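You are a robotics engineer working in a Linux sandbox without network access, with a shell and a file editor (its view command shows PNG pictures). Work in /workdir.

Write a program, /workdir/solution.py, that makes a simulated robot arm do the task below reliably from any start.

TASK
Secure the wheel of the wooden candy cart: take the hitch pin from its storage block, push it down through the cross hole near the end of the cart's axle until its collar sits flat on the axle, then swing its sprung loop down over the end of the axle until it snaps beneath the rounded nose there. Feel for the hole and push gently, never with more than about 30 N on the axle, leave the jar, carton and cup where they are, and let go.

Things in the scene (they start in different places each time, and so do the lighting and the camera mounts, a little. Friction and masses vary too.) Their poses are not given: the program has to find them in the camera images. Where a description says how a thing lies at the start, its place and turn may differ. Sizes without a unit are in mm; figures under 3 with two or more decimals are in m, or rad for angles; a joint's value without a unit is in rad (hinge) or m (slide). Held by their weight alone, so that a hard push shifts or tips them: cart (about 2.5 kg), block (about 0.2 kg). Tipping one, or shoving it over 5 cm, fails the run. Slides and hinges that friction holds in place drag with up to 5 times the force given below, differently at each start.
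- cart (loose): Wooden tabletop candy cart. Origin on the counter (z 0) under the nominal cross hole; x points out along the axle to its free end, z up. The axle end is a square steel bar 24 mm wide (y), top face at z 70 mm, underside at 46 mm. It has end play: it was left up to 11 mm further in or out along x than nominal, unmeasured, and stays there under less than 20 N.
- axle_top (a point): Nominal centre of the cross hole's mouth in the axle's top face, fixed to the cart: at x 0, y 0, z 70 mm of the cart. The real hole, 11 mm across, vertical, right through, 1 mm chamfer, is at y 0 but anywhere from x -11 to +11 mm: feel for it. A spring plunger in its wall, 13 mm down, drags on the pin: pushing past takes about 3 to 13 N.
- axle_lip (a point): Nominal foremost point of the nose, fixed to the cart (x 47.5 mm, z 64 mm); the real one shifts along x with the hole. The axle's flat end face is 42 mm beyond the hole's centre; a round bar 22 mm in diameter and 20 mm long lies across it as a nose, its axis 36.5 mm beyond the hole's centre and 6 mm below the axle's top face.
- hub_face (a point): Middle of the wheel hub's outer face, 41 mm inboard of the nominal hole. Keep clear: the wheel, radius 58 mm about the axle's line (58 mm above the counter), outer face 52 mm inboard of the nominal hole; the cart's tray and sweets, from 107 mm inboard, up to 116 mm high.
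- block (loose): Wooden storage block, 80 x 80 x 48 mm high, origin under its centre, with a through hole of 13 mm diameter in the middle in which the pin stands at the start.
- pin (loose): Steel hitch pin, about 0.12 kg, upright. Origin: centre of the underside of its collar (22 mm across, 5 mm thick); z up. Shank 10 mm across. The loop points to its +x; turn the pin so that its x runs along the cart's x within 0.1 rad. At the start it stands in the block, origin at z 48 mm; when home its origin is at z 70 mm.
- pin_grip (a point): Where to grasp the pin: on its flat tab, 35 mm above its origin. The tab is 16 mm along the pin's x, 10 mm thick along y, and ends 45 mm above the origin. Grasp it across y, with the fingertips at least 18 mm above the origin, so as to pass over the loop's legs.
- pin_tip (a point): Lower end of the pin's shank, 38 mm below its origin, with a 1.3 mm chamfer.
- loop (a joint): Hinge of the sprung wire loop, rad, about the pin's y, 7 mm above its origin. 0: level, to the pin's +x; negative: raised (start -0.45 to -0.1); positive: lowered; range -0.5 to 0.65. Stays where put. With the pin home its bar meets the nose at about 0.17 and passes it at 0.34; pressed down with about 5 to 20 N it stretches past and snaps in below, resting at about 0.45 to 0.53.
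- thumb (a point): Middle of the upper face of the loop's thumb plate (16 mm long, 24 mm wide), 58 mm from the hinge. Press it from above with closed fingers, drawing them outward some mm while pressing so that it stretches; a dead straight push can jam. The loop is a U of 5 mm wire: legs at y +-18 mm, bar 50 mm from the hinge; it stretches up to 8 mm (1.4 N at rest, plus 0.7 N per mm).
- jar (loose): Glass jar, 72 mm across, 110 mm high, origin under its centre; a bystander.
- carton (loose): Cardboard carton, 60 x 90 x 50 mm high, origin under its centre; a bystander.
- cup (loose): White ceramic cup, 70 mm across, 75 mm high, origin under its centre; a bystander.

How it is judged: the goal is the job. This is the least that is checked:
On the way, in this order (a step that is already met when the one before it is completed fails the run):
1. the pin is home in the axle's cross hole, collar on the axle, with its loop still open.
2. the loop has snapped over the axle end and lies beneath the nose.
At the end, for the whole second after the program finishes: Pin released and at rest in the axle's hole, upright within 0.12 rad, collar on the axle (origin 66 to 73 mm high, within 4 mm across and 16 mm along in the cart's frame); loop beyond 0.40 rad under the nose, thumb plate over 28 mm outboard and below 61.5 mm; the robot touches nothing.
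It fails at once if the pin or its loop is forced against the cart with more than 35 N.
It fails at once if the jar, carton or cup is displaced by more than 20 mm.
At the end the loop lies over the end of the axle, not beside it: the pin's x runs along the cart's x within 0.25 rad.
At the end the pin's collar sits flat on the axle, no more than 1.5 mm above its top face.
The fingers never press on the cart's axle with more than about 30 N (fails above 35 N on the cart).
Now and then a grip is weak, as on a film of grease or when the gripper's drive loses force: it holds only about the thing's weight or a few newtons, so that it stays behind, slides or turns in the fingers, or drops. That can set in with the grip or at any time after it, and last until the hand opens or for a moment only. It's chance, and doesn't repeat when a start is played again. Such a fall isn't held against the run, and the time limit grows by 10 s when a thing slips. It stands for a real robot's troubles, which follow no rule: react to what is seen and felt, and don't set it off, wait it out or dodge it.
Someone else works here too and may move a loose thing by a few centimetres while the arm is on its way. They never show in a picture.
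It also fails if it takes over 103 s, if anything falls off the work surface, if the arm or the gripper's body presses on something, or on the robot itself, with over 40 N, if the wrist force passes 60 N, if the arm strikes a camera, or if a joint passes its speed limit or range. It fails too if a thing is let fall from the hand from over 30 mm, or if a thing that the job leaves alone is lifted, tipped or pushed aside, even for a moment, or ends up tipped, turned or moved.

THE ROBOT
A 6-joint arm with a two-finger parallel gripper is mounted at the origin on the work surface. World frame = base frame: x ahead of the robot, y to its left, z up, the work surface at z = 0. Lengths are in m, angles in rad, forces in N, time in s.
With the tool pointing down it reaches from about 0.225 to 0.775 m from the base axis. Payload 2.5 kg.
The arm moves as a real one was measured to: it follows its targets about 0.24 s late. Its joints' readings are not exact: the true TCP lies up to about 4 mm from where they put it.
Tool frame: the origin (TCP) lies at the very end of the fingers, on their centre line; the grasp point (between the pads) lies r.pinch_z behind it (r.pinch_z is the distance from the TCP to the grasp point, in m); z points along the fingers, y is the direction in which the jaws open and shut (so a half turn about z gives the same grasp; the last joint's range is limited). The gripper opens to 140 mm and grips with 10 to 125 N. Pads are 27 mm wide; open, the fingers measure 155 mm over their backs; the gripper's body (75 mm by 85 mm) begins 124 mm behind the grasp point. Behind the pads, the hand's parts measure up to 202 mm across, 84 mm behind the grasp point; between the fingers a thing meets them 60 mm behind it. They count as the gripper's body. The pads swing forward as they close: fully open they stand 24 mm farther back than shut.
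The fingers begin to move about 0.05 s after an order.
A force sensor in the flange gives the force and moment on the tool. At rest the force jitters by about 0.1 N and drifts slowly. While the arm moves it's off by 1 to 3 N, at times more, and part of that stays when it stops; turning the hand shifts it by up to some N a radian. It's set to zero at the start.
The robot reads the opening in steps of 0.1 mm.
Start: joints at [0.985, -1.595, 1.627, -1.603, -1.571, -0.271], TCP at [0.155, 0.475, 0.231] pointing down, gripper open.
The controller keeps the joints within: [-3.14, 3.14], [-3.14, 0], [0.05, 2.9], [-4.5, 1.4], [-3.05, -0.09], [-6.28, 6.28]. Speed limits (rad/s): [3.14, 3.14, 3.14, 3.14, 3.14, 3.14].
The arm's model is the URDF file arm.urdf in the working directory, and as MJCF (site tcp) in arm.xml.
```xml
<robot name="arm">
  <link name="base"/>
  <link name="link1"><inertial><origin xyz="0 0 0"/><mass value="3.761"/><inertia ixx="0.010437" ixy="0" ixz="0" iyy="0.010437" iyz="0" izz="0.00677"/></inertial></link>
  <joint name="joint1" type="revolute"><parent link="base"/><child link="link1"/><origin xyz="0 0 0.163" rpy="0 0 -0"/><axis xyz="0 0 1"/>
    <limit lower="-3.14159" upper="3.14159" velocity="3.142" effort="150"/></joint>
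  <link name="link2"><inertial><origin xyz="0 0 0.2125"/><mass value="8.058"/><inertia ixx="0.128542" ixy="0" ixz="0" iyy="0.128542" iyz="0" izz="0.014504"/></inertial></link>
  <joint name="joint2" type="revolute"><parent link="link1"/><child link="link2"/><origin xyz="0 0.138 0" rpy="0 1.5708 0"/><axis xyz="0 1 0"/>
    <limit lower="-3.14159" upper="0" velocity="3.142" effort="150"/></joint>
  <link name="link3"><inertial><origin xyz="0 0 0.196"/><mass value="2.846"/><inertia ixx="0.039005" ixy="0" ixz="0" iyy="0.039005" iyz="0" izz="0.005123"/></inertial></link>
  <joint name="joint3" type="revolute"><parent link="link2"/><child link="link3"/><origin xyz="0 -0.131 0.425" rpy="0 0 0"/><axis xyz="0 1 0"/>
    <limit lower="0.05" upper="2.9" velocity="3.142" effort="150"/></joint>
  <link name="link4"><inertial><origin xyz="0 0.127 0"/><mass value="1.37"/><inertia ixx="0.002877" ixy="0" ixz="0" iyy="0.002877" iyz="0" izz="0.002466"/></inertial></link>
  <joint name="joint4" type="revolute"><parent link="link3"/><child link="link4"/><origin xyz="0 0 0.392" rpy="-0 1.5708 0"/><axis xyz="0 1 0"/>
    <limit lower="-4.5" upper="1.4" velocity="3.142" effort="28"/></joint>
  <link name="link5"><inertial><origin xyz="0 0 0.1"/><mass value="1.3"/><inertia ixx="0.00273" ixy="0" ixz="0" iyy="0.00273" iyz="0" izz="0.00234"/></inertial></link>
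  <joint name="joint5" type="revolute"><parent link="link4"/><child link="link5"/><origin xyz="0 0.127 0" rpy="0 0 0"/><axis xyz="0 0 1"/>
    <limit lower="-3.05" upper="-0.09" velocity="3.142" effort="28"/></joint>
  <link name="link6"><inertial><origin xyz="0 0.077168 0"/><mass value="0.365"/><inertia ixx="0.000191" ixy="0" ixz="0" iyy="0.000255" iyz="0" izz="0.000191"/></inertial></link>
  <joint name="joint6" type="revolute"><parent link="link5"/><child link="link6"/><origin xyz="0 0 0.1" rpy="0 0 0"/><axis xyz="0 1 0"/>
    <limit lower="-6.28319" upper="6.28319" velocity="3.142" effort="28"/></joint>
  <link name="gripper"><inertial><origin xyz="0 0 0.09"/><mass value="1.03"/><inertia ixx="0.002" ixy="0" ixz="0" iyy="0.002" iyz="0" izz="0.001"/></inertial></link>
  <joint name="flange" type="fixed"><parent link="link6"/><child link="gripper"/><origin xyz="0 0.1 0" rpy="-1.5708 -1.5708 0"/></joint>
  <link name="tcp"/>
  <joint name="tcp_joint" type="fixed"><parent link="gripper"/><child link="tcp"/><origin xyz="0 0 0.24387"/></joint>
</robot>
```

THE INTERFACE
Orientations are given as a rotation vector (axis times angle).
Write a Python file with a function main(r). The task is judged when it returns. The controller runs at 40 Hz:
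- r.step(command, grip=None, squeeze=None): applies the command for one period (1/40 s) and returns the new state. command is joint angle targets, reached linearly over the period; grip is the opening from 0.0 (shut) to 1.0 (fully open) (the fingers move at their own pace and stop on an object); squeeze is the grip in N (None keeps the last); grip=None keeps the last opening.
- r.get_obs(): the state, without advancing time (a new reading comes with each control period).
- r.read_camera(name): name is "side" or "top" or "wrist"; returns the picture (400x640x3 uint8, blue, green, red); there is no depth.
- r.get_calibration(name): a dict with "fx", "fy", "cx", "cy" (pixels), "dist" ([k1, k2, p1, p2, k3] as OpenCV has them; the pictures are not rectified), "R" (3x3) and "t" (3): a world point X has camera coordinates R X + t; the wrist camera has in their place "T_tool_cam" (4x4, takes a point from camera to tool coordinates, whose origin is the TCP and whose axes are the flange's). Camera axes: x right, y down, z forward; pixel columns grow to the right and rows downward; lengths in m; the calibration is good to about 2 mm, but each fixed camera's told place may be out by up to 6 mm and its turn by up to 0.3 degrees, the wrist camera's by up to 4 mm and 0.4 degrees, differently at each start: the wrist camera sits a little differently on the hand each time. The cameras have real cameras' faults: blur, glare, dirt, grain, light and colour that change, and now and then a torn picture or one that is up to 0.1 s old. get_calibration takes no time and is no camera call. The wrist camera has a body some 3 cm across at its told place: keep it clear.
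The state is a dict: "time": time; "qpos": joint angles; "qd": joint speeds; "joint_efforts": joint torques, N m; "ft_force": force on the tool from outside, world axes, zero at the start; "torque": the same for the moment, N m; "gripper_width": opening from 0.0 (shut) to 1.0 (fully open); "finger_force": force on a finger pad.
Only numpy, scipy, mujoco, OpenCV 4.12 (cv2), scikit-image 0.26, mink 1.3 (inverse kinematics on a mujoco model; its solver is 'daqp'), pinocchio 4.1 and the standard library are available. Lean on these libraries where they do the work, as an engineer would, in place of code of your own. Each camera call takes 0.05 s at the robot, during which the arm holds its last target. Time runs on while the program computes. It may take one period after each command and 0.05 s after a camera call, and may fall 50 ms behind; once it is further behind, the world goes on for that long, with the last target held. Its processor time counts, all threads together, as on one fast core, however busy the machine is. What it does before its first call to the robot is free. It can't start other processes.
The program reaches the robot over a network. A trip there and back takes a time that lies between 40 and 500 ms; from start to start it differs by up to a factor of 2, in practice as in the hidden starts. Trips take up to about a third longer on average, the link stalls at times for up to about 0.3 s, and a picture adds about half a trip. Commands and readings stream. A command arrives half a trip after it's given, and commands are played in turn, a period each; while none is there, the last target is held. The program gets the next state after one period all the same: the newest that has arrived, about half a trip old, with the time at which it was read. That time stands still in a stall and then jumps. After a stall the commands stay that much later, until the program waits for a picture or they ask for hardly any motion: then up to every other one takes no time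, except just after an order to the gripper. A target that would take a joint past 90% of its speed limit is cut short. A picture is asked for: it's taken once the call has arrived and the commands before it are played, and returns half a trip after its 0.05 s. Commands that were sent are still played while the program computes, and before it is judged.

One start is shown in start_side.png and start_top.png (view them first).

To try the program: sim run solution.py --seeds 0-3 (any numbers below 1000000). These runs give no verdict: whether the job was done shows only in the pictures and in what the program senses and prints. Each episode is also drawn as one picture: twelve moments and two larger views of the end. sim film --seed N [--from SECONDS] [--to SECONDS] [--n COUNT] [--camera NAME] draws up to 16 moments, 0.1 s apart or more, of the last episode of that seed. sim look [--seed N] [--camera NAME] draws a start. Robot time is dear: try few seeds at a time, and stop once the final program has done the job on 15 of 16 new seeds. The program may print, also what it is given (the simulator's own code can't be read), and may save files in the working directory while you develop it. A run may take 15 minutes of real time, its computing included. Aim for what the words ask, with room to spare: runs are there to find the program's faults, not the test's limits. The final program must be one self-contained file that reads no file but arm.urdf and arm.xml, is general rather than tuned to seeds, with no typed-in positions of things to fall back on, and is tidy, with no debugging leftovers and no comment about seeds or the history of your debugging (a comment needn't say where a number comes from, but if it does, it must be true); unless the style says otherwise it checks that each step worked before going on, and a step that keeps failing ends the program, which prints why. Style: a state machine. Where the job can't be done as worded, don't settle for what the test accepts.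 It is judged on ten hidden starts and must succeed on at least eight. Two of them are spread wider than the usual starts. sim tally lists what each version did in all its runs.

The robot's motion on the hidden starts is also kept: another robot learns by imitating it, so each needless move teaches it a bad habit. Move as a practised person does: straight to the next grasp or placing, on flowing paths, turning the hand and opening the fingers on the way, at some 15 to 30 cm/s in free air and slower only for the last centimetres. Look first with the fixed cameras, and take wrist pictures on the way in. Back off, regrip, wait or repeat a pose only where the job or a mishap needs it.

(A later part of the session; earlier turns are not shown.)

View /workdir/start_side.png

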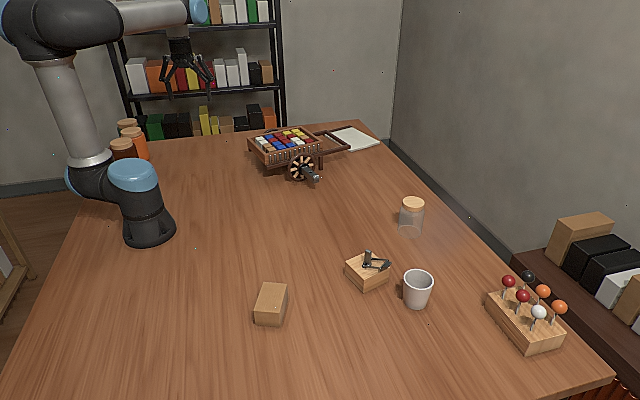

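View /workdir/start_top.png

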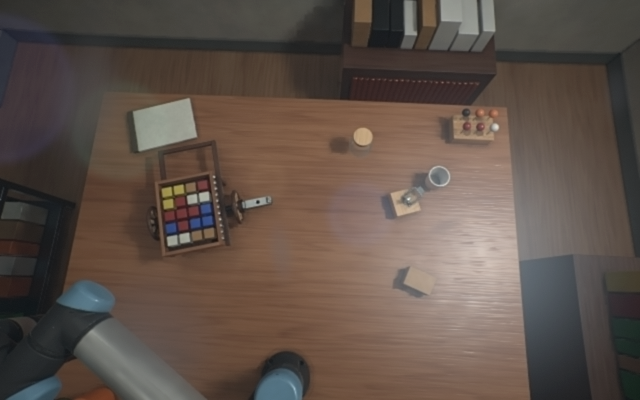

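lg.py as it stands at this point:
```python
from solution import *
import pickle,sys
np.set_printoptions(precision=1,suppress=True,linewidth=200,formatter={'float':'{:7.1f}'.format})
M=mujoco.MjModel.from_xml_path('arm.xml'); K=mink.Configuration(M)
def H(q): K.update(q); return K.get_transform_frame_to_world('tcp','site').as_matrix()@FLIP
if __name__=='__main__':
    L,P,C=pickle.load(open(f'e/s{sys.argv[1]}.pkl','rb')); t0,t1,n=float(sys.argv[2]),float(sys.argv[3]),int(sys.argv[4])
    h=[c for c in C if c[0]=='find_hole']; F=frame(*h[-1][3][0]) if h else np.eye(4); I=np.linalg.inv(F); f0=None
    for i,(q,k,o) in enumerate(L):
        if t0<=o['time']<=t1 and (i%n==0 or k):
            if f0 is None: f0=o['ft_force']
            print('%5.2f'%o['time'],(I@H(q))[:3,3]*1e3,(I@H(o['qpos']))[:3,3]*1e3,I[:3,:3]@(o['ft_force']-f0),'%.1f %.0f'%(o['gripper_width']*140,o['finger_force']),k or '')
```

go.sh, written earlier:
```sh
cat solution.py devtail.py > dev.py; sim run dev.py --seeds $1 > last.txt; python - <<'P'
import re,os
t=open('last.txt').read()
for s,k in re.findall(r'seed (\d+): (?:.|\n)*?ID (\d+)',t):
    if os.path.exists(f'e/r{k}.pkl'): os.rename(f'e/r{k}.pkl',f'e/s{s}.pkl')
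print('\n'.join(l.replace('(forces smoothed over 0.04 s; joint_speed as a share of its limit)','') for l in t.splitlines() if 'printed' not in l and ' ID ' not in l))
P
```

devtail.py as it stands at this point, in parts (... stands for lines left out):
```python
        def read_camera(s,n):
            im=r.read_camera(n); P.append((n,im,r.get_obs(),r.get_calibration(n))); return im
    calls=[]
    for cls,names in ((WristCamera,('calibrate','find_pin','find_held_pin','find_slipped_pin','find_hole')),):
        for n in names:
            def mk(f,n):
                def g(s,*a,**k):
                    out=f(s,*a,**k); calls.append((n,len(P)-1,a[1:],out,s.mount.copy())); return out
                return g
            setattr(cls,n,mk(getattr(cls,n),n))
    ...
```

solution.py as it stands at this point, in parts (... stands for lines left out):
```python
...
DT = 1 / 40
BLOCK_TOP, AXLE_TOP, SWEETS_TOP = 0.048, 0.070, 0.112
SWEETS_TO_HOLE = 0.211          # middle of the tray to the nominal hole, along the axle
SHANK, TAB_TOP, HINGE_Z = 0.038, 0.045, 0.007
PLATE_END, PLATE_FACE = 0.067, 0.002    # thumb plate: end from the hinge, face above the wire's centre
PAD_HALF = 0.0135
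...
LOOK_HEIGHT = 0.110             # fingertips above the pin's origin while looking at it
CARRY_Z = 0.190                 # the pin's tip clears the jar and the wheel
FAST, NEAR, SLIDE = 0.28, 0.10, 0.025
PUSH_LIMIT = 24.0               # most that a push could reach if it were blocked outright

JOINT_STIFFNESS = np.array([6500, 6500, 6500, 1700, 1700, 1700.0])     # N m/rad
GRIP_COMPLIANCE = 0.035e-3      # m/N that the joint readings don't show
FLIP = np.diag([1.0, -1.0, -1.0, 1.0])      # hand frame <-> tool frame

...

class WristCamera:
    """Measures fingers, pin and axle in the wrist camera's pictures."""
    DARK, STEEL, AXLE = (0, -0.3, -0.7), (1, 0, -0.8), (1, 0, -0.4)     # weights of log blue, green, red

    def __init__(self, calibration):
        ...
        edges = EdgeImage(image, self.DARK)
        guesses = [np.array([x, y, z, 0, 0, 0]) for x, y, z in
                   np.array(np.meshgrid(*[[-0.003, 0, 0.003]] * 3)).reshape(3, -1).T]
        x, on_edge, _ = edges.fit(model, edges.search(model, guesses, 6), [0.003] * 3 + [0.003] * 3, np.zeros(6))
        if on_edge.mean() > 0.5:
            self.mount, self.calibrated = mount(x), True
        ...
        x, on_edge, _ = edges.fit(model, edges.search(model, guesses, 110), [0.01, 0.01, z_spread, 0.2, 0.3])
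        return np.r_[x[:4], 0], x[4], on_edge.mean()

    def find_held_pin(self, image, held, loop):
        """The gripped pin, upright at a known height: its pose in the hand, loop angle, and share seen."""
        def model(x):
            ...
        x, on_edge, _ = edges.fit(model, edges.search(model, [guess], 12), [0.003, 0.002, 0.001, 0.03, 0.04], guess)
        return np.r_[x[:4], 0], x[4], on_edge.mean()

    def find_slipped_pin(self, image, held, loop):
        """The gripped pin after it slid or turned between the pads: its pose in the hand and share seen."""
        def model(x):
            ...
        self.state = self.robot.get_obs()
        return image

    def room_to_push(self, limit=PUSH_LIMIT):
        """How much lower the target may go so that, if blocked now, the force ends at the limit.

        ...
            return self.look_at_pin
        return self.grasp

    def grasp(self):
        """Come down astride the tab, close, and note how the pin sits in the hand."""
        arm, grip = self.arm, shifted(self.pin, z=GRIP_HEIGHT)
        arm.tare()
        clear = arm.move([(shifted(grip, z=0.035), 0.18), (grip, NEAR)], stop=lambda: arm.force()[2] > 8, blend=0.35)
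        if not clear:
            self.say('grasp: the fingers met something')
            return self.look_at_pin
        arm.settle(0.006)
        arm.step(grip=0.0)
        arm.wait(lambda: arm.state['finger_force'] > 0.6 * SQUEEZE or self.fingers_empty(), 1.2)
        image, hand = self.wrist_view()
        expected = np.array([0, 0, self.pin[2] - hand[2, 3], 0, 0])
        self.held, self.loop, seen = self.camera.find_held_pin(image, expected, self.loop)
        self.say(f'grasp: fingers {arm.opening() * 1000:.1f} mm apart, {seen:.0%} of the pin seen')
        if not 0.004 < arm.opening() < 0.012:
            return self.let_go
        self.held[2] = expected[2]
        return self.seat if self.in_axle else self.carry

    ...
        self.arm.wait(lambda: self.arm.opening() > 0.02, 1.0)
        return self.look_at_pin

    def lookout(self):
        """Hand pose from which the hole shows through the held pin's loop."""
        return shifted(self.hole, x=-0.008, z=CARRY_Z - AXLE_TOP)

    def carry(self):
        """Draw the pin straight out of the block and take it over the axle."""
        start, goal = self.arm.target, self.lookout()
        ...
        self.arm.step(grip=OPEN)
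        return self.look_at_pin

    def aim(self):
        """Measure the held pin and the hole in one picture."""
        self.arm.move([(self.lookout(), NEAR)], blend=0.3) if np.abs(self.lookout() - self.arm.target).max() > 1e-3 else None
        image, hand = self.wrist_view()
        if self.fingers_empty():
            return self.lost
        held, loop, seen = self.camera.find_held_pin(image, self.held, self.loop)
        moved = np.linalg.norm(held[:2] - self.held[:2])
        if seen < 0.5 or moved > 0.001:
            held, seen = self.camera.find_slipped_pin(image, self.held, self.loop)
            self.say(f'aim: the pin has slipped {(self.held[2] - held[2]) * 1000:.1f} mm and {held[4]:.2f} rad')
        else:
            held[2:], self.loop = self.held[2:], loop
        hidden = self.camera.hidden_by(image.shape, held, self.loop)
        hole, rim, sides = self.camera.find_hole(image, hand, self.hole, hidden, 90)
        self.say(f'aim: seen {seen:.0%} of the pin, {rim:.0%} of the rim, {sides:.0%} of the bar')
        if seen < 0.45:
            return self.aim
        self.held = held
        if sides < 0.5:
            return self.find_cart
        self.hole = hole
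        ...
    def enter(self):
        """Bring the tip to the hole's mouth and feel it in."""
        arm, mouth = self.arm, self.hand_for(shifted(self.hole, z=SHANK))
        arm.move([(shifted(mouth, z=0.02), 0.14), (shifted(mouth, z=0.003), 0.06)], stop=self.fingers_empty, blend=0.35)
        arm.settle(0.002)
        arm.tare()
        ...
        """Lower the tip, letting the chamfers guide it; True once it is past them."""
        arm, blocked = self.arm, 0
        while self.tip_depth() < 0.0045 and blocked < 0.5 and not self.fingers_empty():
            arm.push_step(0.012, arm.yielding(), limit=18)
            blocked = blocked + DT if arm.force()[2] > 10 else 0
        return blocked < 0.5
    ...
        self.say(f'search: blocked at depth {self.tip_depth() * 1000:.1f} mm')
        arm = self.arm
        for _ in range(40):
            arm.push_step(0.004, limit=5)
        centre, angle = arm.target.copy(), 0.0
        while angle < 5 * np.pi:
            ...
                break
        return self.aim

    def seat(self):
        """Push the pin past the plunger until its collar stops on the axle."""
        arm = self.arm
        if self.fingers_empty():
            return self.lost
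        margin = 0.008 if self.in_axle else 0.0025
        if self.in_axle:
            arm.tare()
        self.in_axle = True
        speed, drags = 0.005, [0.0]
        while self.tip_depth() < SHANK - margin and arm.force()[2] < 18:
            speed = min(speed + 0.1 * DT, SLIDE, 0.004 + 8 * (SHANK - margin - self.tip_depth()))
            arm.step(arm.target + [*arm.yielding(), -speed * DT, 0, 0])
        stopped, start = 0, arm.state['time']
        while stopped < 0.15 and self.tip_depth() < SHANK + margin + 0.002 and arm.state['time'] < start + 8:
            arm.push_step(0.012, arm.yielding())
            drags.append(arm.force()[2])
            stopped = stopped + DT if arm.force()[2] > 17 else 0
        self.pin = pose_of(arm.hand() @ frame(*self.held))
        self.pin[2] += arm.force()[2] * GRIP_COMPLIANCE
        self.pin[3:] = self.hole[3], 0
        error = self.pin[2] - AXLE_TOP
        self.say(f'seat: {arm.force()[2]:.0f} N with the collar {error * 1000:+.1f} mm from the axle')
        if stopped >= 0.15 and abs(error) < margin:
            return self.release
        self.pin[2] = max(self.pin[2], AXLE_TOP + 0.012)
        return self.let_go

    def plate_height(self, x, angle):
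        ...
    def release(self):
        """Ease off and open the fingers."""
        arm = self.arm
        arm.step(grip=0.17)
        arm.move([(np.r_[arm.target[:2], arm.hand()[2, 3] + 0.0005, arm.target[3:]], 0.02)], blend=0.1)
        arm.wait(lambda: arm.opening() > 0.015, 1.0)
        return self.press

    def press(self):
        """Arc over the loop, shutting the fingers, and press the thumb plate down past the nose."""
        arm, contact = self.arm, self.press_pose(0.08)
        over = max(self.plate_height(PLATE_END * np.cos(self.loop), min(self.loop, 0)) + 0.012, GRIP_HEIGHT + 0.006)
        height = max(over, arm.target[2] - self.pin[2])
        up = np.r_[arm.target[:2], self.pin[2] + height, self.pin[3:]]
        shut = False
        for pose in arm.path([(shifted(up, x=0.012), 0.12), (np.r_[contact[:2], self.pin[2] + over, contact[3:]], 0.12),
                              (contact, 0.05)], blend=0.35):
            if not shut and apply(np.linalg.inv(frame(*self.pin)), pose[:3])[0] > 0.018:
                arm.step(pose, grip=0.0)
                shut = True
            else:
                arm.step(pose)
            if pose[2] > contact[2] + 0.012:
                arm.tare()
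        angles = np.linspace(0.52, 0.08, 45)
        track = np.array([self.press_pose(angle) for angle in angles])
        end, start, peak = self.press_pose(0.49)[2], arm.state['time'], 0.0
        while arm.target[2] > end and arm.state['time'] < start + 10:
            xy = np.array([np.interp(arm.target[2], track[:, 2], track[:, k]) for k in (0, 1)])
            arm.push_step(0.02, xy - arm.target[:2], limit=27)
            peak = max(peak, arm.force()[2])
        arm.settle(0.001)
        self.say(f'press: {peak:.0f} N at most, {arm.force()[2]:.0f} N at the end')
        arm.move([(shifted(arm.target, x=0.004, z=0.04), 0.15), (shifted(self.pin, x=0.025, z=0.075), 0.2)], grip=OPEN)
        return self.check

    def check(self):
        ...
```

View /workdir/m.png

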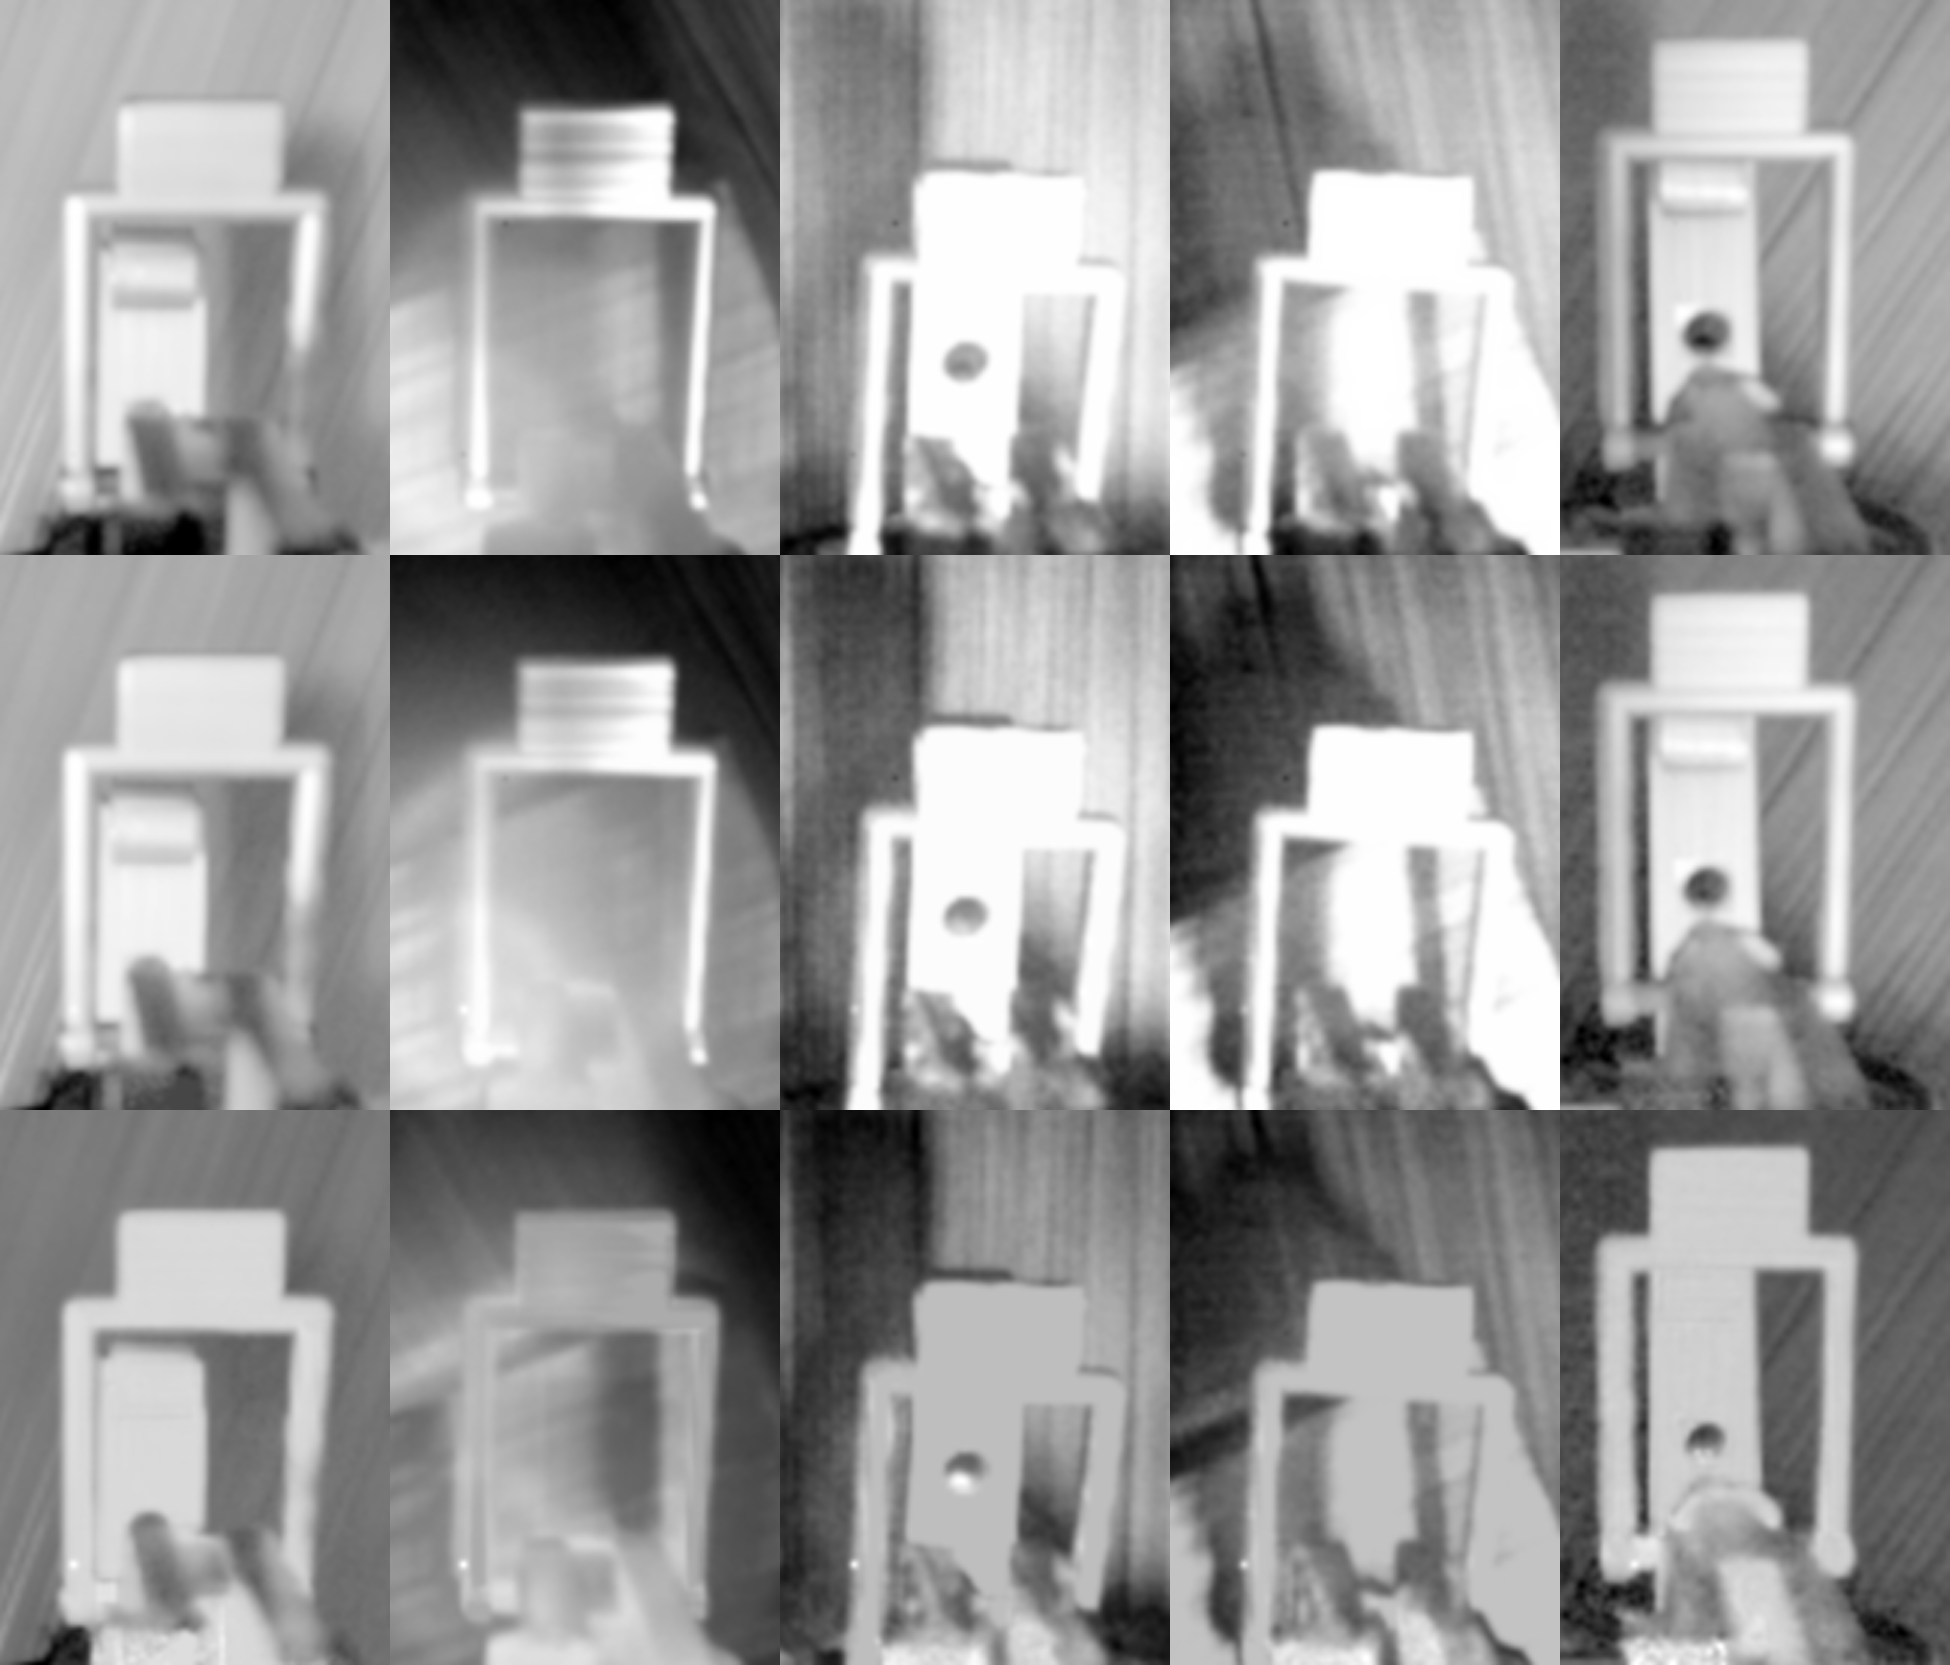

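```bash
cd /workdir; cat > ed.py <<'E'
import re
class Ed:
    def __init__(s): s.t=open('solution.py').read()
    def rep(s,a,b):
        assert s.t.count(a)==1,(s.t.count(a),a); s.t=s.t.replace(a,b)
    def fn(s,name,new,nth=0):
        m=list(re.finditer(r'^    def %s\(.*?(?=^    def |^    @|^\n\S)'%name,s.t,re.S|re.M))[nth]
        last=s.t[m.end()]=='\n'
        s.t=s.t[:m.start()]+(new.strip('\n')+'\n\n' if new else '')+s.t[m.end():]
    def save(s): open('solution.py','w').write(s.t)
E
python - <<'E'
from ed import *
e=Ed()
e.rep("GRIP_COMPLIANCE = 0.035e-3 ","GRIP_COMPLIANCE = 0.02e-3  ")
e.rep("PUSH_LIMIT = 24.0 ","PUSH_LIMIT = 26.0 ")
e.rep("(1, 0, -0.8), (1, 0, -0.4)","(1, 0, -0.87), (1, 0, -0.5)")
e.rep("[0.003] * 3 + [0.003] * 3","[0.003] * 3 + [0.0015] * 3")
e.fn('find_slipped_pin','')
e.fn('find_held_pin','''
    def find_held_pin(self, image, gripped, loop):
        """The pin in the hand, given how it was gripped: its pose, loop angle, and the share seen.

        Unless it has clearly slid or turned between the pads, it is taken as not having done so."""
        def pose(x):
            pivot = frame(z=TAB_MIDDLE)
            return pose_of(frame(x[0], x[1], gripped[2] - x[4], x[2]) @ pivot @ frame(pitch=x[5]) @ np.linalg.inv(pivot))

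        def model(x):
            return self.project(pin_edges(pose(x), x[3], tab=False), self.mount)

        edges, prior = EdgeImage(image, self.STEEL), np.array([*gripped[:2], 0, loop, 0, 0])
        guesses = [prior + [0, 0, 0, 0, drop, tilt] for drop in (0, 0.008, 0.016) for tilt in np.arange(-0.15, 0.7, 0.15)]
        x, on_edge, _ = edges.fit(model, edges.search(model, guesses, 8), [0.001, 0.001, 0.03, 0.03, 0.008, 0.2], prior)
        print('held',(x*1000).round(1), loop)
        if abs(x[4]) < 0.003 and abs(x[5]) < 0.06:
            x, on_edge, _ = edges.fit(model, np.r_[x[:4], 0, 0], [0.003, 0.002, 0.03, 0.04, 1e-5, 1e-4], prior)
        return pose(x), x[3], on_edge.mean()
''')
e.rep("SHANK, TAB_TOP, HINGE_Z = 0.038, 0.045, 0.007","SHANK, TAB_MIDDLE, HINGE_Z = 0.038, 0.035, 0.007")
e.fn('push_step','''
    def push_step(self, speed, sideways, limit):
        """One period of pushing down, as fast as the force limit allows."""
        retreat = speed * DT * (self.force()[2] > limit)
        down = np.clip(0.3 * self.room_to_push(limit), -retreat, speed * DT)
        self.step(self.target + [*sideways, -down, 0, 0])
''')
e.rep("def room_to_push(self, limit=PUSH_LIMIT)","def room_to_push(self, limit)")
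e.rep("arm.push_step(0.004, limit=5)","arm.push_step(0.004, (0, 0), limit=5)")
e.rep("arm.yielding(), limit=18)","arm.yielding(), limit=20)")
e.fn('grasp','''
    def grasp(self):
        """Come down astride the tab and close."""
        arm, grip = self.arm, shifted(self.pin, z=GRIP_HEIGHT)
        arm.tare()
        clear = arm.move([(shifted(grip, z=0.035), 0.18), (grip, NEAR)], stop=lambda: arm.force()[2] > 8, blend=0.35)
        if not clear:
            self.say('grasp: the fingers met something')
            return self.look_at_pin
        arm.settle(0.006)
        arm.step(grip=0.0)
        arm.wait(lambda: arm.state['finger_force'] > 0.6 * SQUEEZE or self.fingers_empty(), 1.2)
        self.say(f'grasp: fingers {arm.opening() * 1000:.1f} mm apart')
        if not 0.004 < arm.opening() < 0.012:
            return self.let_go
        self.held = np.array([0, 0, -GRIP_HEIGHT, 0, 0])
        return self.seat if self.in_axle else self.carry
''')
e.fn('lookout','''
    def lookout(self):
        """Hand pose from which the whole axle end shows beside the held pin's loop."""
        return shifted(self.hole, y=-0.055, z=CARRY_Z - AXLE_TOP)
''')
e.fn('aim','''
    def aim(self):
        """Measure the held pin and the hole in one picture."""
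        if np.linalg.norm((self.lookout() - self.arm.target)[:3]) > 0.005:
            self.arm.move([(self.lookout(), 0.15)], blend=0.3)
        image, hand = self.wrist_view()
        if self.fingers_empty():
            return self.lost
        held, loop, seen = self.camera.find_held_pin(image, np.array([0, 0, -GRIP_HEIGHT]), self.loop)
        hidden = self.camera.hidden_by(image.shape, held, loop)
        hole, rim, sides = self.camera.find_hole(image, hand, self.hole, hidden, 90)
        self.say(f'aim: seen {seen:.0%} of the pin, {rim:.0%} of the rim, {sides:.0%} of the bar')
        if seen < 0.45:
            return self.aim
        self.held, self.loop = held, loop
        if sides < 0.5:
            return self.find_cart
        self.hole = hole
        return self.enter if rim > 0.65 else self.aim
''')
e.rep("arm.move([(shifted(mouth, z=0.02), 0.14), (shifted(mouth, z=0.003), 0.06)], stop","arm.move([(shifted(mouth, z=0.022), 0.18), (shifted(mouth, z=0.003), 0.06)], stop")
e.fn('seat','''
    def seat(self):
        """Push the pin past the plunger until its collar stops on the axle."""
        arm = self.arm
        if self.fingers_empty():
            return self.lost
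        margin = 0.008 if self.in_axle else 0.003
        if self.in_axle:
            arm.tare()
        self.in_axle = True
        speed, drag = 0.005, 0.0
        while self.tip_depth() < SHANK - margin and arm.force()[2] < 18:
            speed = min(speed + 0.1 * DT, SLIDE, 0.004 + 8 * (SHANK - margin - self.tip_depth()))
            arm.step(arm.target + [*arm.yielding(), -speed * DT, 0, 0])
            drag = max(drag, arm.force()[2])
        firm, start = min(drag + 8, PUSH_LIMIT - 6), arm.state['time']
        while arm.force()[2] < firm and self.tip_depth() < SHANK + margin + 0.002 and arm.state['time'] < start + 8:
            arm.push_step(0.012, arm.yielding(), limit=min(drag + 17, PUSH_LIMIT))
        self.pin = np.r_[pose_of(arm.hand() @ frame(*self.held))[:3], self.hole[3], 0]
        error = self.pin[2] - AXLE_TOP
        self.say(f'seat: drag {drag:.0f} N, then {arm.force()[2]:.0f} N at {error * 1000:+.1f} mm from home')
        if arm.force()[2] >= firm and abs(error) < margin:
            self.pin[2] = AXLE_TOP
            return self.release
        self.pin[2] = max(self.pin[2], AXLE_TOP + 0.012)
        return self.let_go
''')
e.rep("arm.step(grip=0.17)","arm.step(grip=0.14)")
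e.rep("arm.opening() > 0.015, 1.0)","arm.opening() > 0.013, 1.0)")
e.fn('press','''
    def press(self):
        """Arc over the loop, shutting the fingers, and press the thumb plate down past the nose."""
        arm, contact = self.arm, self.press_pose(0.06)
        over = max(self.plate_height(PLATE_END * np.cos(self.loop), min(self.loop, 0)) + 0.012, GRIP_HEIGHT + 0.006)
        height = max(over, arm.target[2] - self.pin[2])
        up = np.r_[arm.target[:2], self.pin[2] + height, self.pin[3:]]
        grip = None
        for pose in arm.path([(shifted(up, x=0.012), 0.14), (np.r_[contact[:2], self.pin[2] + over, contact[3:]], 0.14),
                              (contact, 0.05)], blend=0.35):
            past_tab = (np.linalg.inv(frame(*self.pin)) @ arm.hand())[0, 3] > 0.02
            arm.step(pose, grip=0.0 if past_tab and grip is None else None)
            grip = 0.0 if past_tab else grip
            if arm.hand()[2, 3] > self.pin[2] + over - 0.004:
                arm.tare()
        angles = np.linspace(0.52, 0.06, 47)
        track = np.array([self.press_pose(angle) for angle in angles])
        end, start, peak = self.press_pose(0.49)[2], arm.state['time'], 0.0
        while arm.target[2] > end and arm.state['time'] < start + 10:
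            xy = np.array([np.interp(arm.target[2], track[:, 2], track[:, k]) for k in (0, 1)])
            arm.push_step(0.02, xy - arm.target[:2], limit=PUSH_LIMIT)
            peak = max(peak, arm.force()[2])
        arm.settle(0.001)
        self.say(f'press: {peak:.0f} N at most, {arm.force()[2]:.0f} N at the end')
        arm.move([(shifted(arm.target, x=0.004, z=0.04), 0.15), (shifted(self.pin, x=0.025, z=0.075), 0.2)], grip=OPEN)
        return self.check
''')
e.save()
t=open('devtail.py').read().replace("'find_slipped_pin',","").replace("calls.append((n,len(P)-1,a[1:],out,","calls.append((n,len(P)-1,__import__('copy').deepcopy(a[1:]),__import__('copy').deepcopy(out),")
open('devtail.py','w').write(t)
E
bash go.sh 0-3; python lg.py 1 12 24 5
```

```text
seed 0: ran (30.84 s, 0.35 s of it while the program computed)
  peaks : {'wrist_N': 36.34, 'joint_speed': 0.26}
      0.2 s  survey: cart match 0.66, pin match 0.61
      4.2 s  fingers: 80% of the outline seen
      4.2 s  pin: 88% of the outline seen, loop at -0.27
      5.8 s  grasp: fingers 7.3 mm apart
    held [-1.000e-01  1.000e-01  3.400e+00 -2.766e+02 -5.700e+00  3.540e+01] -0.2743028092096363
      8.5 s  aim: seen 55% of the pin, 81% of the rim, 32% of the bar
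      9.1 s  cart: match 0.53
    held [-0.000e+00  2.000e-01  1.500e+00 -2.766e+02 -5.800e+00  4.570e+01] -0.27662871282457
     10.1 s  aim: seen 57% of the pin, 81% of the rim, 71% of the bar
     15.0 s  seat: drag 2 N, then 15 N at +5.5 mm from home
     16.7 s  pin: 76% of the outline seen, loop at -0.18
     18.4 s  grasp: fingers 7.1 mm apart
     18.7 s  seat: drag 0 N, then 8 N at +2.7 mm from home
     27.6 s  press: 3 N at most, 2 N at the end
     29.5 s  check: 54% of the pin seen, loop at 0.42
    done: the pin is home and its loop is shut
seed 1: ran (22.62 s, 0.19 s of it while the program computed)
  peaks : {'wrist_N': 18.83, 'joint_speed': 0.31}
      0.1 s  survey: cart match 0.75, pin match 0.68
      3.9 s  fingers: 80% of the outline seen
      3.9 s  pin: 88% of the outline seen, loop at -0.14
      5.4 s  grasp: fingers 7.3 mm apart
    held [   0.4    0.3   -5.1 -126.4   -1.7   42.7] -0.13705316062969397
      8.5 s  aim: seen 90% of the pin, 94% of the rim, 82% of the bar
     13.5 s  seat: drag 3 N, then 11 N at +0.7 mm from home
     19.6 s  press: 2 N at most, 1 N at the end
     21.3 s  check: 69% of the pin seen, loop at 0.40
    done: the pin is home and its loop is shut
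seed 2: ran (23.97 s, 0.19 s of it while the program computed)
  peaks : {'wrist_N': 18.9, 'joint_speed': 0.29}; upsets: ['cart was moved 19 mm at 8.4 s']
      0.2 s  survey: cart match 0.56, pin match 0.62
      4.1 s  fingers: 93% of the outline seen
      4.1 s  pin: 59% of the outline seen, loop at -0.23
      5.7 s  grasp: fingers 7.3 mm apart
    held [   0.4   -1.     0.7 -215.8    1.    68.4] -0.22688151993735972
      8.0 s  aim: seen 76% of the pin, 100% of the rim, 97% of the bar
     13.7 s  seat: drag 3 N, then 11 N at -0.4 mm from home
     20.9 s  press: 0 N at most, -0 N at the end
     22.6 s  check: 21% of the pin seen, loop at -0.31
    done: the pin is home and its loop is shut
seed 3: ran (28.76 s, 0.19 s of it while the program computed)
  peaks : {'wrist_N': 25.97, 'joint_speed': 0.28}; upsets: ['cart was moved 25 mm at 2.2 s']
      0.2 s  survey: cart match 0.63, pin match 0.64
      4.5 s  fingers: 86% of the outline seen
      4.5 s  pin: 81% of the outline seen, loop at -0.29
      6.1 s  grasp: fingers 7.3 mm apart
      6.8 s  the pin has left the fingers
      7.9 s  pin: 63% of the outline seen, loop at -0.29
      9.5 s  grasp: fingers 7.3 mm apart
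    held [  -0.3    0.     7.5 -296.    -2.8   -6.9] -0.2878645733353405
     12.5 s  aim: seen 64% of the pin, 94% of the rim, 76% of the bar
     18.5 s  seat: drag 7 N, then 15 N at +0.0 mm from home
     25.6 s  press: 1 N at most, 0 N at the end
     27.4 s  check: 74% of the pin seen, loop at 0.44
    done: the pin is home and its loop is shut
seed 0 drawn, picture: /workdir/pics/film_34_0.png
seed 1 drawn, picture: /workdir/pics/film_34_1.png
seed 2 drawn, picture: /workdir/pics/film_34_2.png
seed 3 drawn, picture: /workdir/pics/film_34_3.png
4 run
12.02 [    0.4    -0.2    34.1] [    0.7    -0.2    42.8] [    0.0     0.0     0.0] 7.3 50 
12.12 [    0.4    -0.2    31.0] [    0.7    -0.2    40.1] [   -0.3    -0.1     0.2] 7.3 50 
12.26 [    0.4    -0.2    28.2] [    0.7    -0.2    36.8] [   -1.1    -0.1     0.2] 7.3 50 
12.38 [    0.4    -0.2    27.1] [    0.8    -0.2    33.7] [   -0.3    -0.3    -0.0] 7.3 50 
12.51 [    0.5    -0.2    26.9] [    0.8    -0.3    30.7] [   -0.8    -0.4     0.9] 7.3 50 
12.63 [    0.5    -0.2    26.9] [    0.8    -0.3    28.6] [   -0.5    -0.2     0.7] 7.3 50 
12.76 [    0.5    -0.3    26.0] [    0.8    -0.3    27.6] [   -0.8    -0.3     0.7] 7.3 50 
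12.88 [    0.5    -0.3    25.3] [    0.9    -0.3    27.2] [   -0.5    -0.0    -0.3] 7.3 50 
13.02 [    0.6    -0.3    24.8] [    0.9    -0.3    26.5] [   -0.3    -0.3     0.1] 7.3 50 
13.13 [    0.6    -0.3    24.1] [    0.9    -0.3    25.9] [   -0.5    -0.2     0.3] 7.3 50 
13.25 [    0.6    -0.3    23.5] [    0.9    -0.3    25.4] [   -0.6     0.1    -0.1] 7.3 50 
13.38 [    0.6    -0.3    22.9] [    0.9    -0.3    24.9] [   -1.1    -1.6     4.4] 7.3 50 
13.51 [    0.6    -0.3    22.7] [    1.0    -0.2    24.7] [   -2.1    -4.4    11.5] 7.3 51 {'grip': 0.14}
13.63 [    0.6    -0.3    24.5] [    1.1    -0.1    24.6] [   -2.7    -6.8    17.0] 7.3 52 
13.72 [    0.6    -0.3    25.2] [    0.7    -0.2    23.7] [   -2.6     0.5    -1.6] 18.8 0 {'grip': None}
13.77 [    0.7    -0.3    25.3] [    0.6    -0.3    23.3] [   -2.5     0.8    -1.3] 19.6 0 {'grip': None}
13.78 [    1.0    -0.3    25.4] [    0.6    -0.3    23.2] [   -2.5     0.8    -1.4] 19.6 0 {'grip': None}
13.80 [    1.4    -0.3    25.6] [    0.6    -0.3    23.2] [   -2.5     0.7    -1.2] 19.6 0 {'grip': None}
13.84 [    2.2    -0.3    25.9] [    0.6    -0.4    23.4] [   -2.4     0.6    -1.6] 19.6 0 {'grip': None}
13.86 [    3.4    -0.3    26.3] [    0.6    -0.4    23.5] [   -2.6     0.8    -1.5] 19.6 0 {'grip': None}
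13.88 [    5.1    -0.3    26.9] [    0.6    -0.3    23.7] [   -2.3     0.6    -1.1] 19.6 0 {'grip': None}
13.91 [    7.2    -0.3    27.5] [    0.6    -0.3    23.9] [   -2.4     0.6    -1.2] 19.6 0 {'grip': None}
13.93 [    9.7    -0.3    28.2] [    0.6    -0.3    24.1] [   -2.7     0.6    -1.2] 19.6 0 {'grip': None}
13.97 [   12.5    -0.3    28.8] [    0.7    -0.3    24.3] [   -2.8     0.4    -1.4] 19.6 0 {'grip': None}
13.98 [   15.6    -0.3    29.3] [    0.7    -0.3    24.4] [   -2.8     0.6    -1.0] 19.6 0 {'grip': None}
13.98 [   19.0    -0.3    29.7] [    0.7    -0.3    24.4] [   -2.8     0.6    -1.0] 19.6 0 {'grip': None}
14.01 [   22.4    -0.3    30.0] [    0.8    -0.3    24.6] [   -2.5     0.6    -1.4] 19.6 0 {'grip': None}
14.07 [   25.8    -0.2    30.2] [    1.3    -0.3    25.1] [   -2.8     0.3    -1.1] 19.6 0 {'grip': None}
14.09 [   29.3    -0.2    30.3] [    1.8    -0.3    25.3] [   -3.1     0.6    -1.1] 19.6 0 {'grip': None}
14.09 [   32.8    -0.2    30.3] [    1.8    -0.3    25.3] [   -3.1     0.6    -1.1] 19.6 0 {'grip': None}
14.12 [   36.3    -0.2    30.3] [    2.5    -0.3    25.6] [   -2.9     0.7    -1.5] 19.6 0 {'grip': None}
14.16 [   39.8    -0.2    30.3] [    4.1    -0.3    26.2] [   -3.3     0.9    -0.6] 19.6 0 {'grip': None}
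14.18 [   43.3    -0.1    30.3] [    5.0    -0.3    26.5] [   -3.1     1.0    -0.4] 19.6 0 {'grip': None}
14.20 [   46.8    -0.1    30.3] [    6.5    -0.3    26.9] [   -3.0     0.9    -0.5] 19.6 0 {'grip': None}
14.22 [   50.2    -0.1    30.3] [    8.4    -0.3    27.3] [   -3.3     0.3    -0.2] 19.6 0 {'grip': None}
14.27 [   53.4    -0.1    30.2] [   11.9    -0.2    28.0] [   -2.9     0.1    -0.7] 19.6 0 {'grip': None}
14.29 [   56.3    -0.1    30.0] [   14.3    -0.2    28.4] [   -3.5     0.5    -0.6] 19.6 0 {'grip': None}
14.31 [   58.9    -0.1    29.7] [   16.0    -0.1    28.6] [   -2.9     0.4    -1.0] 19.6 0 {'grip': None}
14.33 [   61.1    -0.0    29.2] [   18.7    -0.1    28.9] [   -3.0     0.0    -0.7] 19.6 0 {'grip': None}
14.36 [   62.8    -0.0    28.5] [   21.6    -0.1    29.1] [   -3.2    -0.0    -0.8] 19.6 0 {'grip': None}
14.38 [   64.0    -0.0    27.7] [   24.5    -0.0    29.4] [   -2.9     0.1    -0.4] 19.6 0 {'grip': 0.0}
14.41 [   64.8    -0.0    26.8] [   27.5    -0.0    29.5] [   -3.4     0.7    -0.9] 19.6 0 {'grip': None}
14.43 [   65.3    -0.0    25.7] [   30.7     0.0    29.7] [   -3.2     0.7    -1.4] 19.6 0 {'grip': None}
14.44 [   65.6    -0.0    24.5] [   31.7     0.0    29.7] [   -3.4     0.5    -1.9] 19.6 0 {'grip': None}
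14.47 [   65.7    -0.0    23.3] [   34.9     0.1    29.8] [   -3.9     1.0    -1.5] 19.6 0 {'grip': None}
14.52 [   65.7    -0.0    22.1] [   41.1     0.1    29.9] [   -3.3     0.4    -1.1] 19.6 0 {'grip': None}
14.54 [   65.7    -0.0    20.8] [   44.1     0.1    29.8] [   -2.8     0.9    -1.0] 18.6 0 {'grip': None}
14.57 [   65.7    -0.0    19.6] [   47.0     0.1    29.7] [   -2.8     0.3    -1.4] 13.7 0 {'grip': None}
14.59 [   65.7    -0.0    18.3] [   49.6     0.2    29.4] [   -2.4     0.7    -1.3] 7.6 0 {'grip': None}
14.62 [   65.7    -0.0    17.1] [   52.0     0.2    29.1] [   -2.5     0.8    -1.0] 2.0 0 {'grip': None}
14.63 [   65.7    -0.0    15.8] [   53.5     0.2    28.8] [   -2.2     0.8    -0.9] 0.6 0 {'grip': None}
14.67 [   65.7    -0.0    14.6] [   56.1     0.1    28.1] [   -1.9     0.7    -0.7] 0.1 0 {'grip': None}
14.69 [   65.7    -0.0    13.3] [   57.7     0.1    27.5] [   -1.8     0.5    -1.0] 0.0 0 {'grip': None}
14.71 [   65.7    -0.0    12.1] [   58.6     0.1    27.0] [   -2.3     0.7    -0.8] 0.0 0 {'grip': None}
14.74 [   65.7    -0.0    10.9] [   60.2     0.1    25.9] [   -1.9     0.3    -0.5] 0.0 0 {'grip': None}
14.76 [   65.7    -0.0     9.8] [   60.9     0.1    25.3] [   -2.3     1.0    -1.1] 0.0 0 {'grip': None}
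14.78 [   65.7    -0.0     8.8] [   61.8     0.1    24.4] [   -1.8     0.5    -1.0] 0.0 0 {'grip': None}
14.82 [   65.7    -0.0     8.0] [   62.7     0.1    23.1] [   -2.1     0.3    -1.0] 0.0 0 {'grip': None}
14.84 [   65.7    -0.0     7.3] [   63.3     0.1    22.1] [   -2.5     0.8    -0.5] 0.0 0 {'grip': None}
14.87 [   65.7    -0.0     6.7] [   63.7     0.0    21.0] [   -2.4     0.2    -0.7] 0.0 0 {'grip': None}
14.88 [   65.7    -0.0     6.4] [   64.0     0.0    20.2] [   -2.2     0.7    -0.4] 0.0 0 {'grip': None}
14.91 [   65.7    -0.0     6.1] [   64.3     0.0    19.1] [   -2.4     0.4    -0.6] 0.0 0 {'grip': None}
14.93 [   65.7    -0.0     6.0] [   64.6     0.0    18.0] [   -2.6     0.2    -0.9] 0.0 0 {'grip': None}
14.96 [   65.7    -0.0     5.9] [   64.8     0.0    16.8] [   -2.2     0.1    -1.2] 0.0 0 {'grip': None}
14.99 [   65.7    -0.0     5.9] [   65.0     0.0    15.3] [   -1.9     0.6     0.4] 0.0 1 {'grip': None}
15.01 [   65.7    -0.0     5.9] [   65.1     0.0    14.6] [   -1.4     0.2     0.4] 0.0 1 {'grip': None}
15.12 [   65.7    -0.0     5.9] [   65.5     0.0    10.5] [   -1.8     0.1    -0.0] 0.0 1 
15.26 [   65.7    -0.0     5.4] [   65.7     0.0     7.6] [   -2.2     0.7    -0.2] 0.0 1 
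15.38 [   65.7    -0.0     4.2] [   65.7     0.1     6.6] [   -1.8     0.5     0.1] 0.0 1 
15.51 [   65.7    -0.0     3.5] [   65.7     0.1     6.0] [   -2.3     0.7     0.4] 0.0 1 
15.63 [   65.7    -0.0     2.8] [   65.7     0.1     5.1] [   -2.1     0.2    -0.1] -0.0 1 
15.76 [   65.9    -0.0     1.8] [   65.7     0.1     4.3] [   -2.5     0.5    -0.0] -0.0 1 
15.88 [   66.2    -0.0     1.1] [   65.7     0.1     3.6] [   -2.5     0.2     0.2] -0.0 1 
16.01 [   66.4    -0.0     0.3] [   65.8     0.1     2.8] [   -2.6     0.1     0.3] -0.0 1 
16.11 [   66.6    -0.0    -0.5] [   65.9     0.1     2.1] [   -2.7    -0.2     0.3] -0.0 1 
16.26 [   66.8    -0.0    -1.3] [   66.1     0.1     1.2] [   -3.2     0.3     0.5] -0.0 1 
16.38 [   67.1    -0.0    -2.1] [   66.3     0.1     0.4] [   -3.2     0.4     0.5] -0.0 1 
16.50 [   67.3    -0.0    -2.8] [   66.5     0.1    -0.3] [   -3.2     0.2     0.4] -0.0 1 
16.63 [   67.5    -0.0    -3.6] [   66.8     0.1    -1.1] [   -3.3     0.5     0.4] -0.0 1 
16.76 [   67.7    -0.0    -4.4] [   67.0     0.1    -1.9] [   -3.3     0.3     0.6] -0.0 1 
16.89 [   67.9    -0.0    -5.2] [   67.2     0.1    -2.8] [   -3.3     0.5     0.8] -0.0 1 
17.01 [   68.2    -0.0    -6.0] [   67.4     0.1    -3.5] [   -3.3     0.2     0.9] -0.0 1 
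17.12 [   68.3    -0.0    -6.7] [   67.6     0.1    -4.1] [   -3.3     0.4     0.8] -0.0 1 
17.26 [   68.6    -0.0    -7.5] [   67.9     0.1    -5.0] [   -3.3     0.1     0.9] -0.0 1 
17.38 [   68.8    -0.0    -8.2] [   68.1     0.1    -5.8] [   -3.6     0.5     0.6] -0.0 1 
17.48 [   68.9    -0.0    -9.0] [   68.2     0.1    -6.4] [   -3.3     0.6     1.0] -0.0 1 
17.64 [   69.1    -0.0    -9.7] [   68.5     0.1    -7.4] [   -3.3     0.4     0.9] -0.0 1 
17.76 [   69.3    -0.0   -10.5] [   68.7     0.1    -8.0] [   -3.5     0.6     1.0] -0.0 1 
17.88 [   69.5    -0.0   -11.3] [   68.9     0.1    -8.8] [   -3.2     0.8     1.4] -0.0 1 
18.00 [   69.7    -0.0   -12.0] [   69.1     0.1    -9.5] [   -3.5     0.6     1.2] -0.0 1 
18.14 [   69.7    -0.0   -12.8] [   69.3     0.1   -10.4] [   -3.1     0.5     0.9] -0.0 1 
18.27 [   69.7    -0.0   -13.6] [   69.5     0.1   -11.1] [   -3.0     0.5     1.1] -0.0 1 
18.39 [   69.7    -0.0   -14.3] [   69.6     0.1   -11.9] [   -2.7     0.6     0.9] -0.0 1 
18.51 [   69.7    -0.0   -15.1] [   69.6     0.1   -12.6] [   -3.1     0.2     1.1] -0.0 1 
18.62 [   69.7    -0.0   -15.8] [   69.6     0.1   -13.3] [   -2.8     0.2     0.7] -0.0 1 
18.76 [   69.7    -0.0   -16.6] [   69.6     0.1   -14.1] [   -2.6     0.4     0.9] -0.0 1 
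18.89 [   69.7    -0.0   -17.4] [   69.6     0.1   -15.0] [   -2.7     0.3     0.9] -0.0 1 
19.01 [   69.7    -0.0   -18.1] [   69.7     0.1   -15.7] [   -2.5     0.3     0.8] -0.0 1 
19.12 [   69.7    -0.0   -18.9] [   69.7     0.1   -16.3] [   -2.6     0.2     0.4] -0.0 1 
19.26 [   69.7    -0.0   -19.7] [   69.7     0.1   -17.2] [   -2.2     0.3     0.5] -0.0 1 
19.39 [   69.7    -0.0   -20.4] [   69.7     0.1   -18.0] [   -2.2     0.6     0.4] -0.0 1 
19.51 [   69.7    -0.0   -20.4] [   69.7     0.1   -18.8] [   -2.5     0.6     0.6] -0.0 1 
19.63 [   69.7    -0.0   -20.4] [   69.7     0.1   -19.5] [   -2.5     0.3     0.3] -0.0 1 
19.66 [   69.7    -0.0   -20.4] [   69.7     0.1   -19.6] [   -2.6     0.1     0.6] -0.0 1 {'grip': 0.35}
19.77 [   69.8    -0.0   -19.4] [   69.7     0.1   -20.0] [   -2.5     0.3     0.2] -0.0 1 
19.88 [   70.5    -0.0   -11.9] [   69.8     0.1   -20.2] [   -1.9     0.8    -0.5] 20.3 0 
20.02 [   71.5    -0.0     3.9] [   69.7    -0.1   -19.4] [   -2.4     0.3    -1.6] 48.6 0 
20.13 [   67.3    -0.0    22.6] [   70.2    -0.1   -14.8] [   -3.0     0.2    -1.6] 49.0 0 
20.25 [   54.6    -0.0    41.4] [   70.7    -0.0    -4.8] [   -2.4     1.1    -1.9] 49.0 0 
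20.38 [   39.1    -0.0    59.5] [   68.7     0.1    11.1] [   -0.9     0.9    -1.2] 49.0 0 
20.52 [   28.7    -0.0    71.5] [   60.4     0.3    29.5] [   -2.0     0.7    -0.8] 49.0 0 
20.61 [   25.8    -0.0    74.9] [   51.6     0.4    42.5] [   -1.5    -0.7    -1.6] 49.0 0 
20.77 [   25.7    -0.0    75.0] [   37.0     0.5    61.4] [   -2.5     0.4    -0.9] 49.0 0 
20.88 [   25.7    -0.0    75.0] [   30.6     0.3    69.3] [   -2.3    -0.5    -1.1] 49.0 0 
21.02 [   25.7    -0.0    75.0] [   27.4     0.1    73.1] [   -2.3     0.6    -1.0] 49.0 0
```

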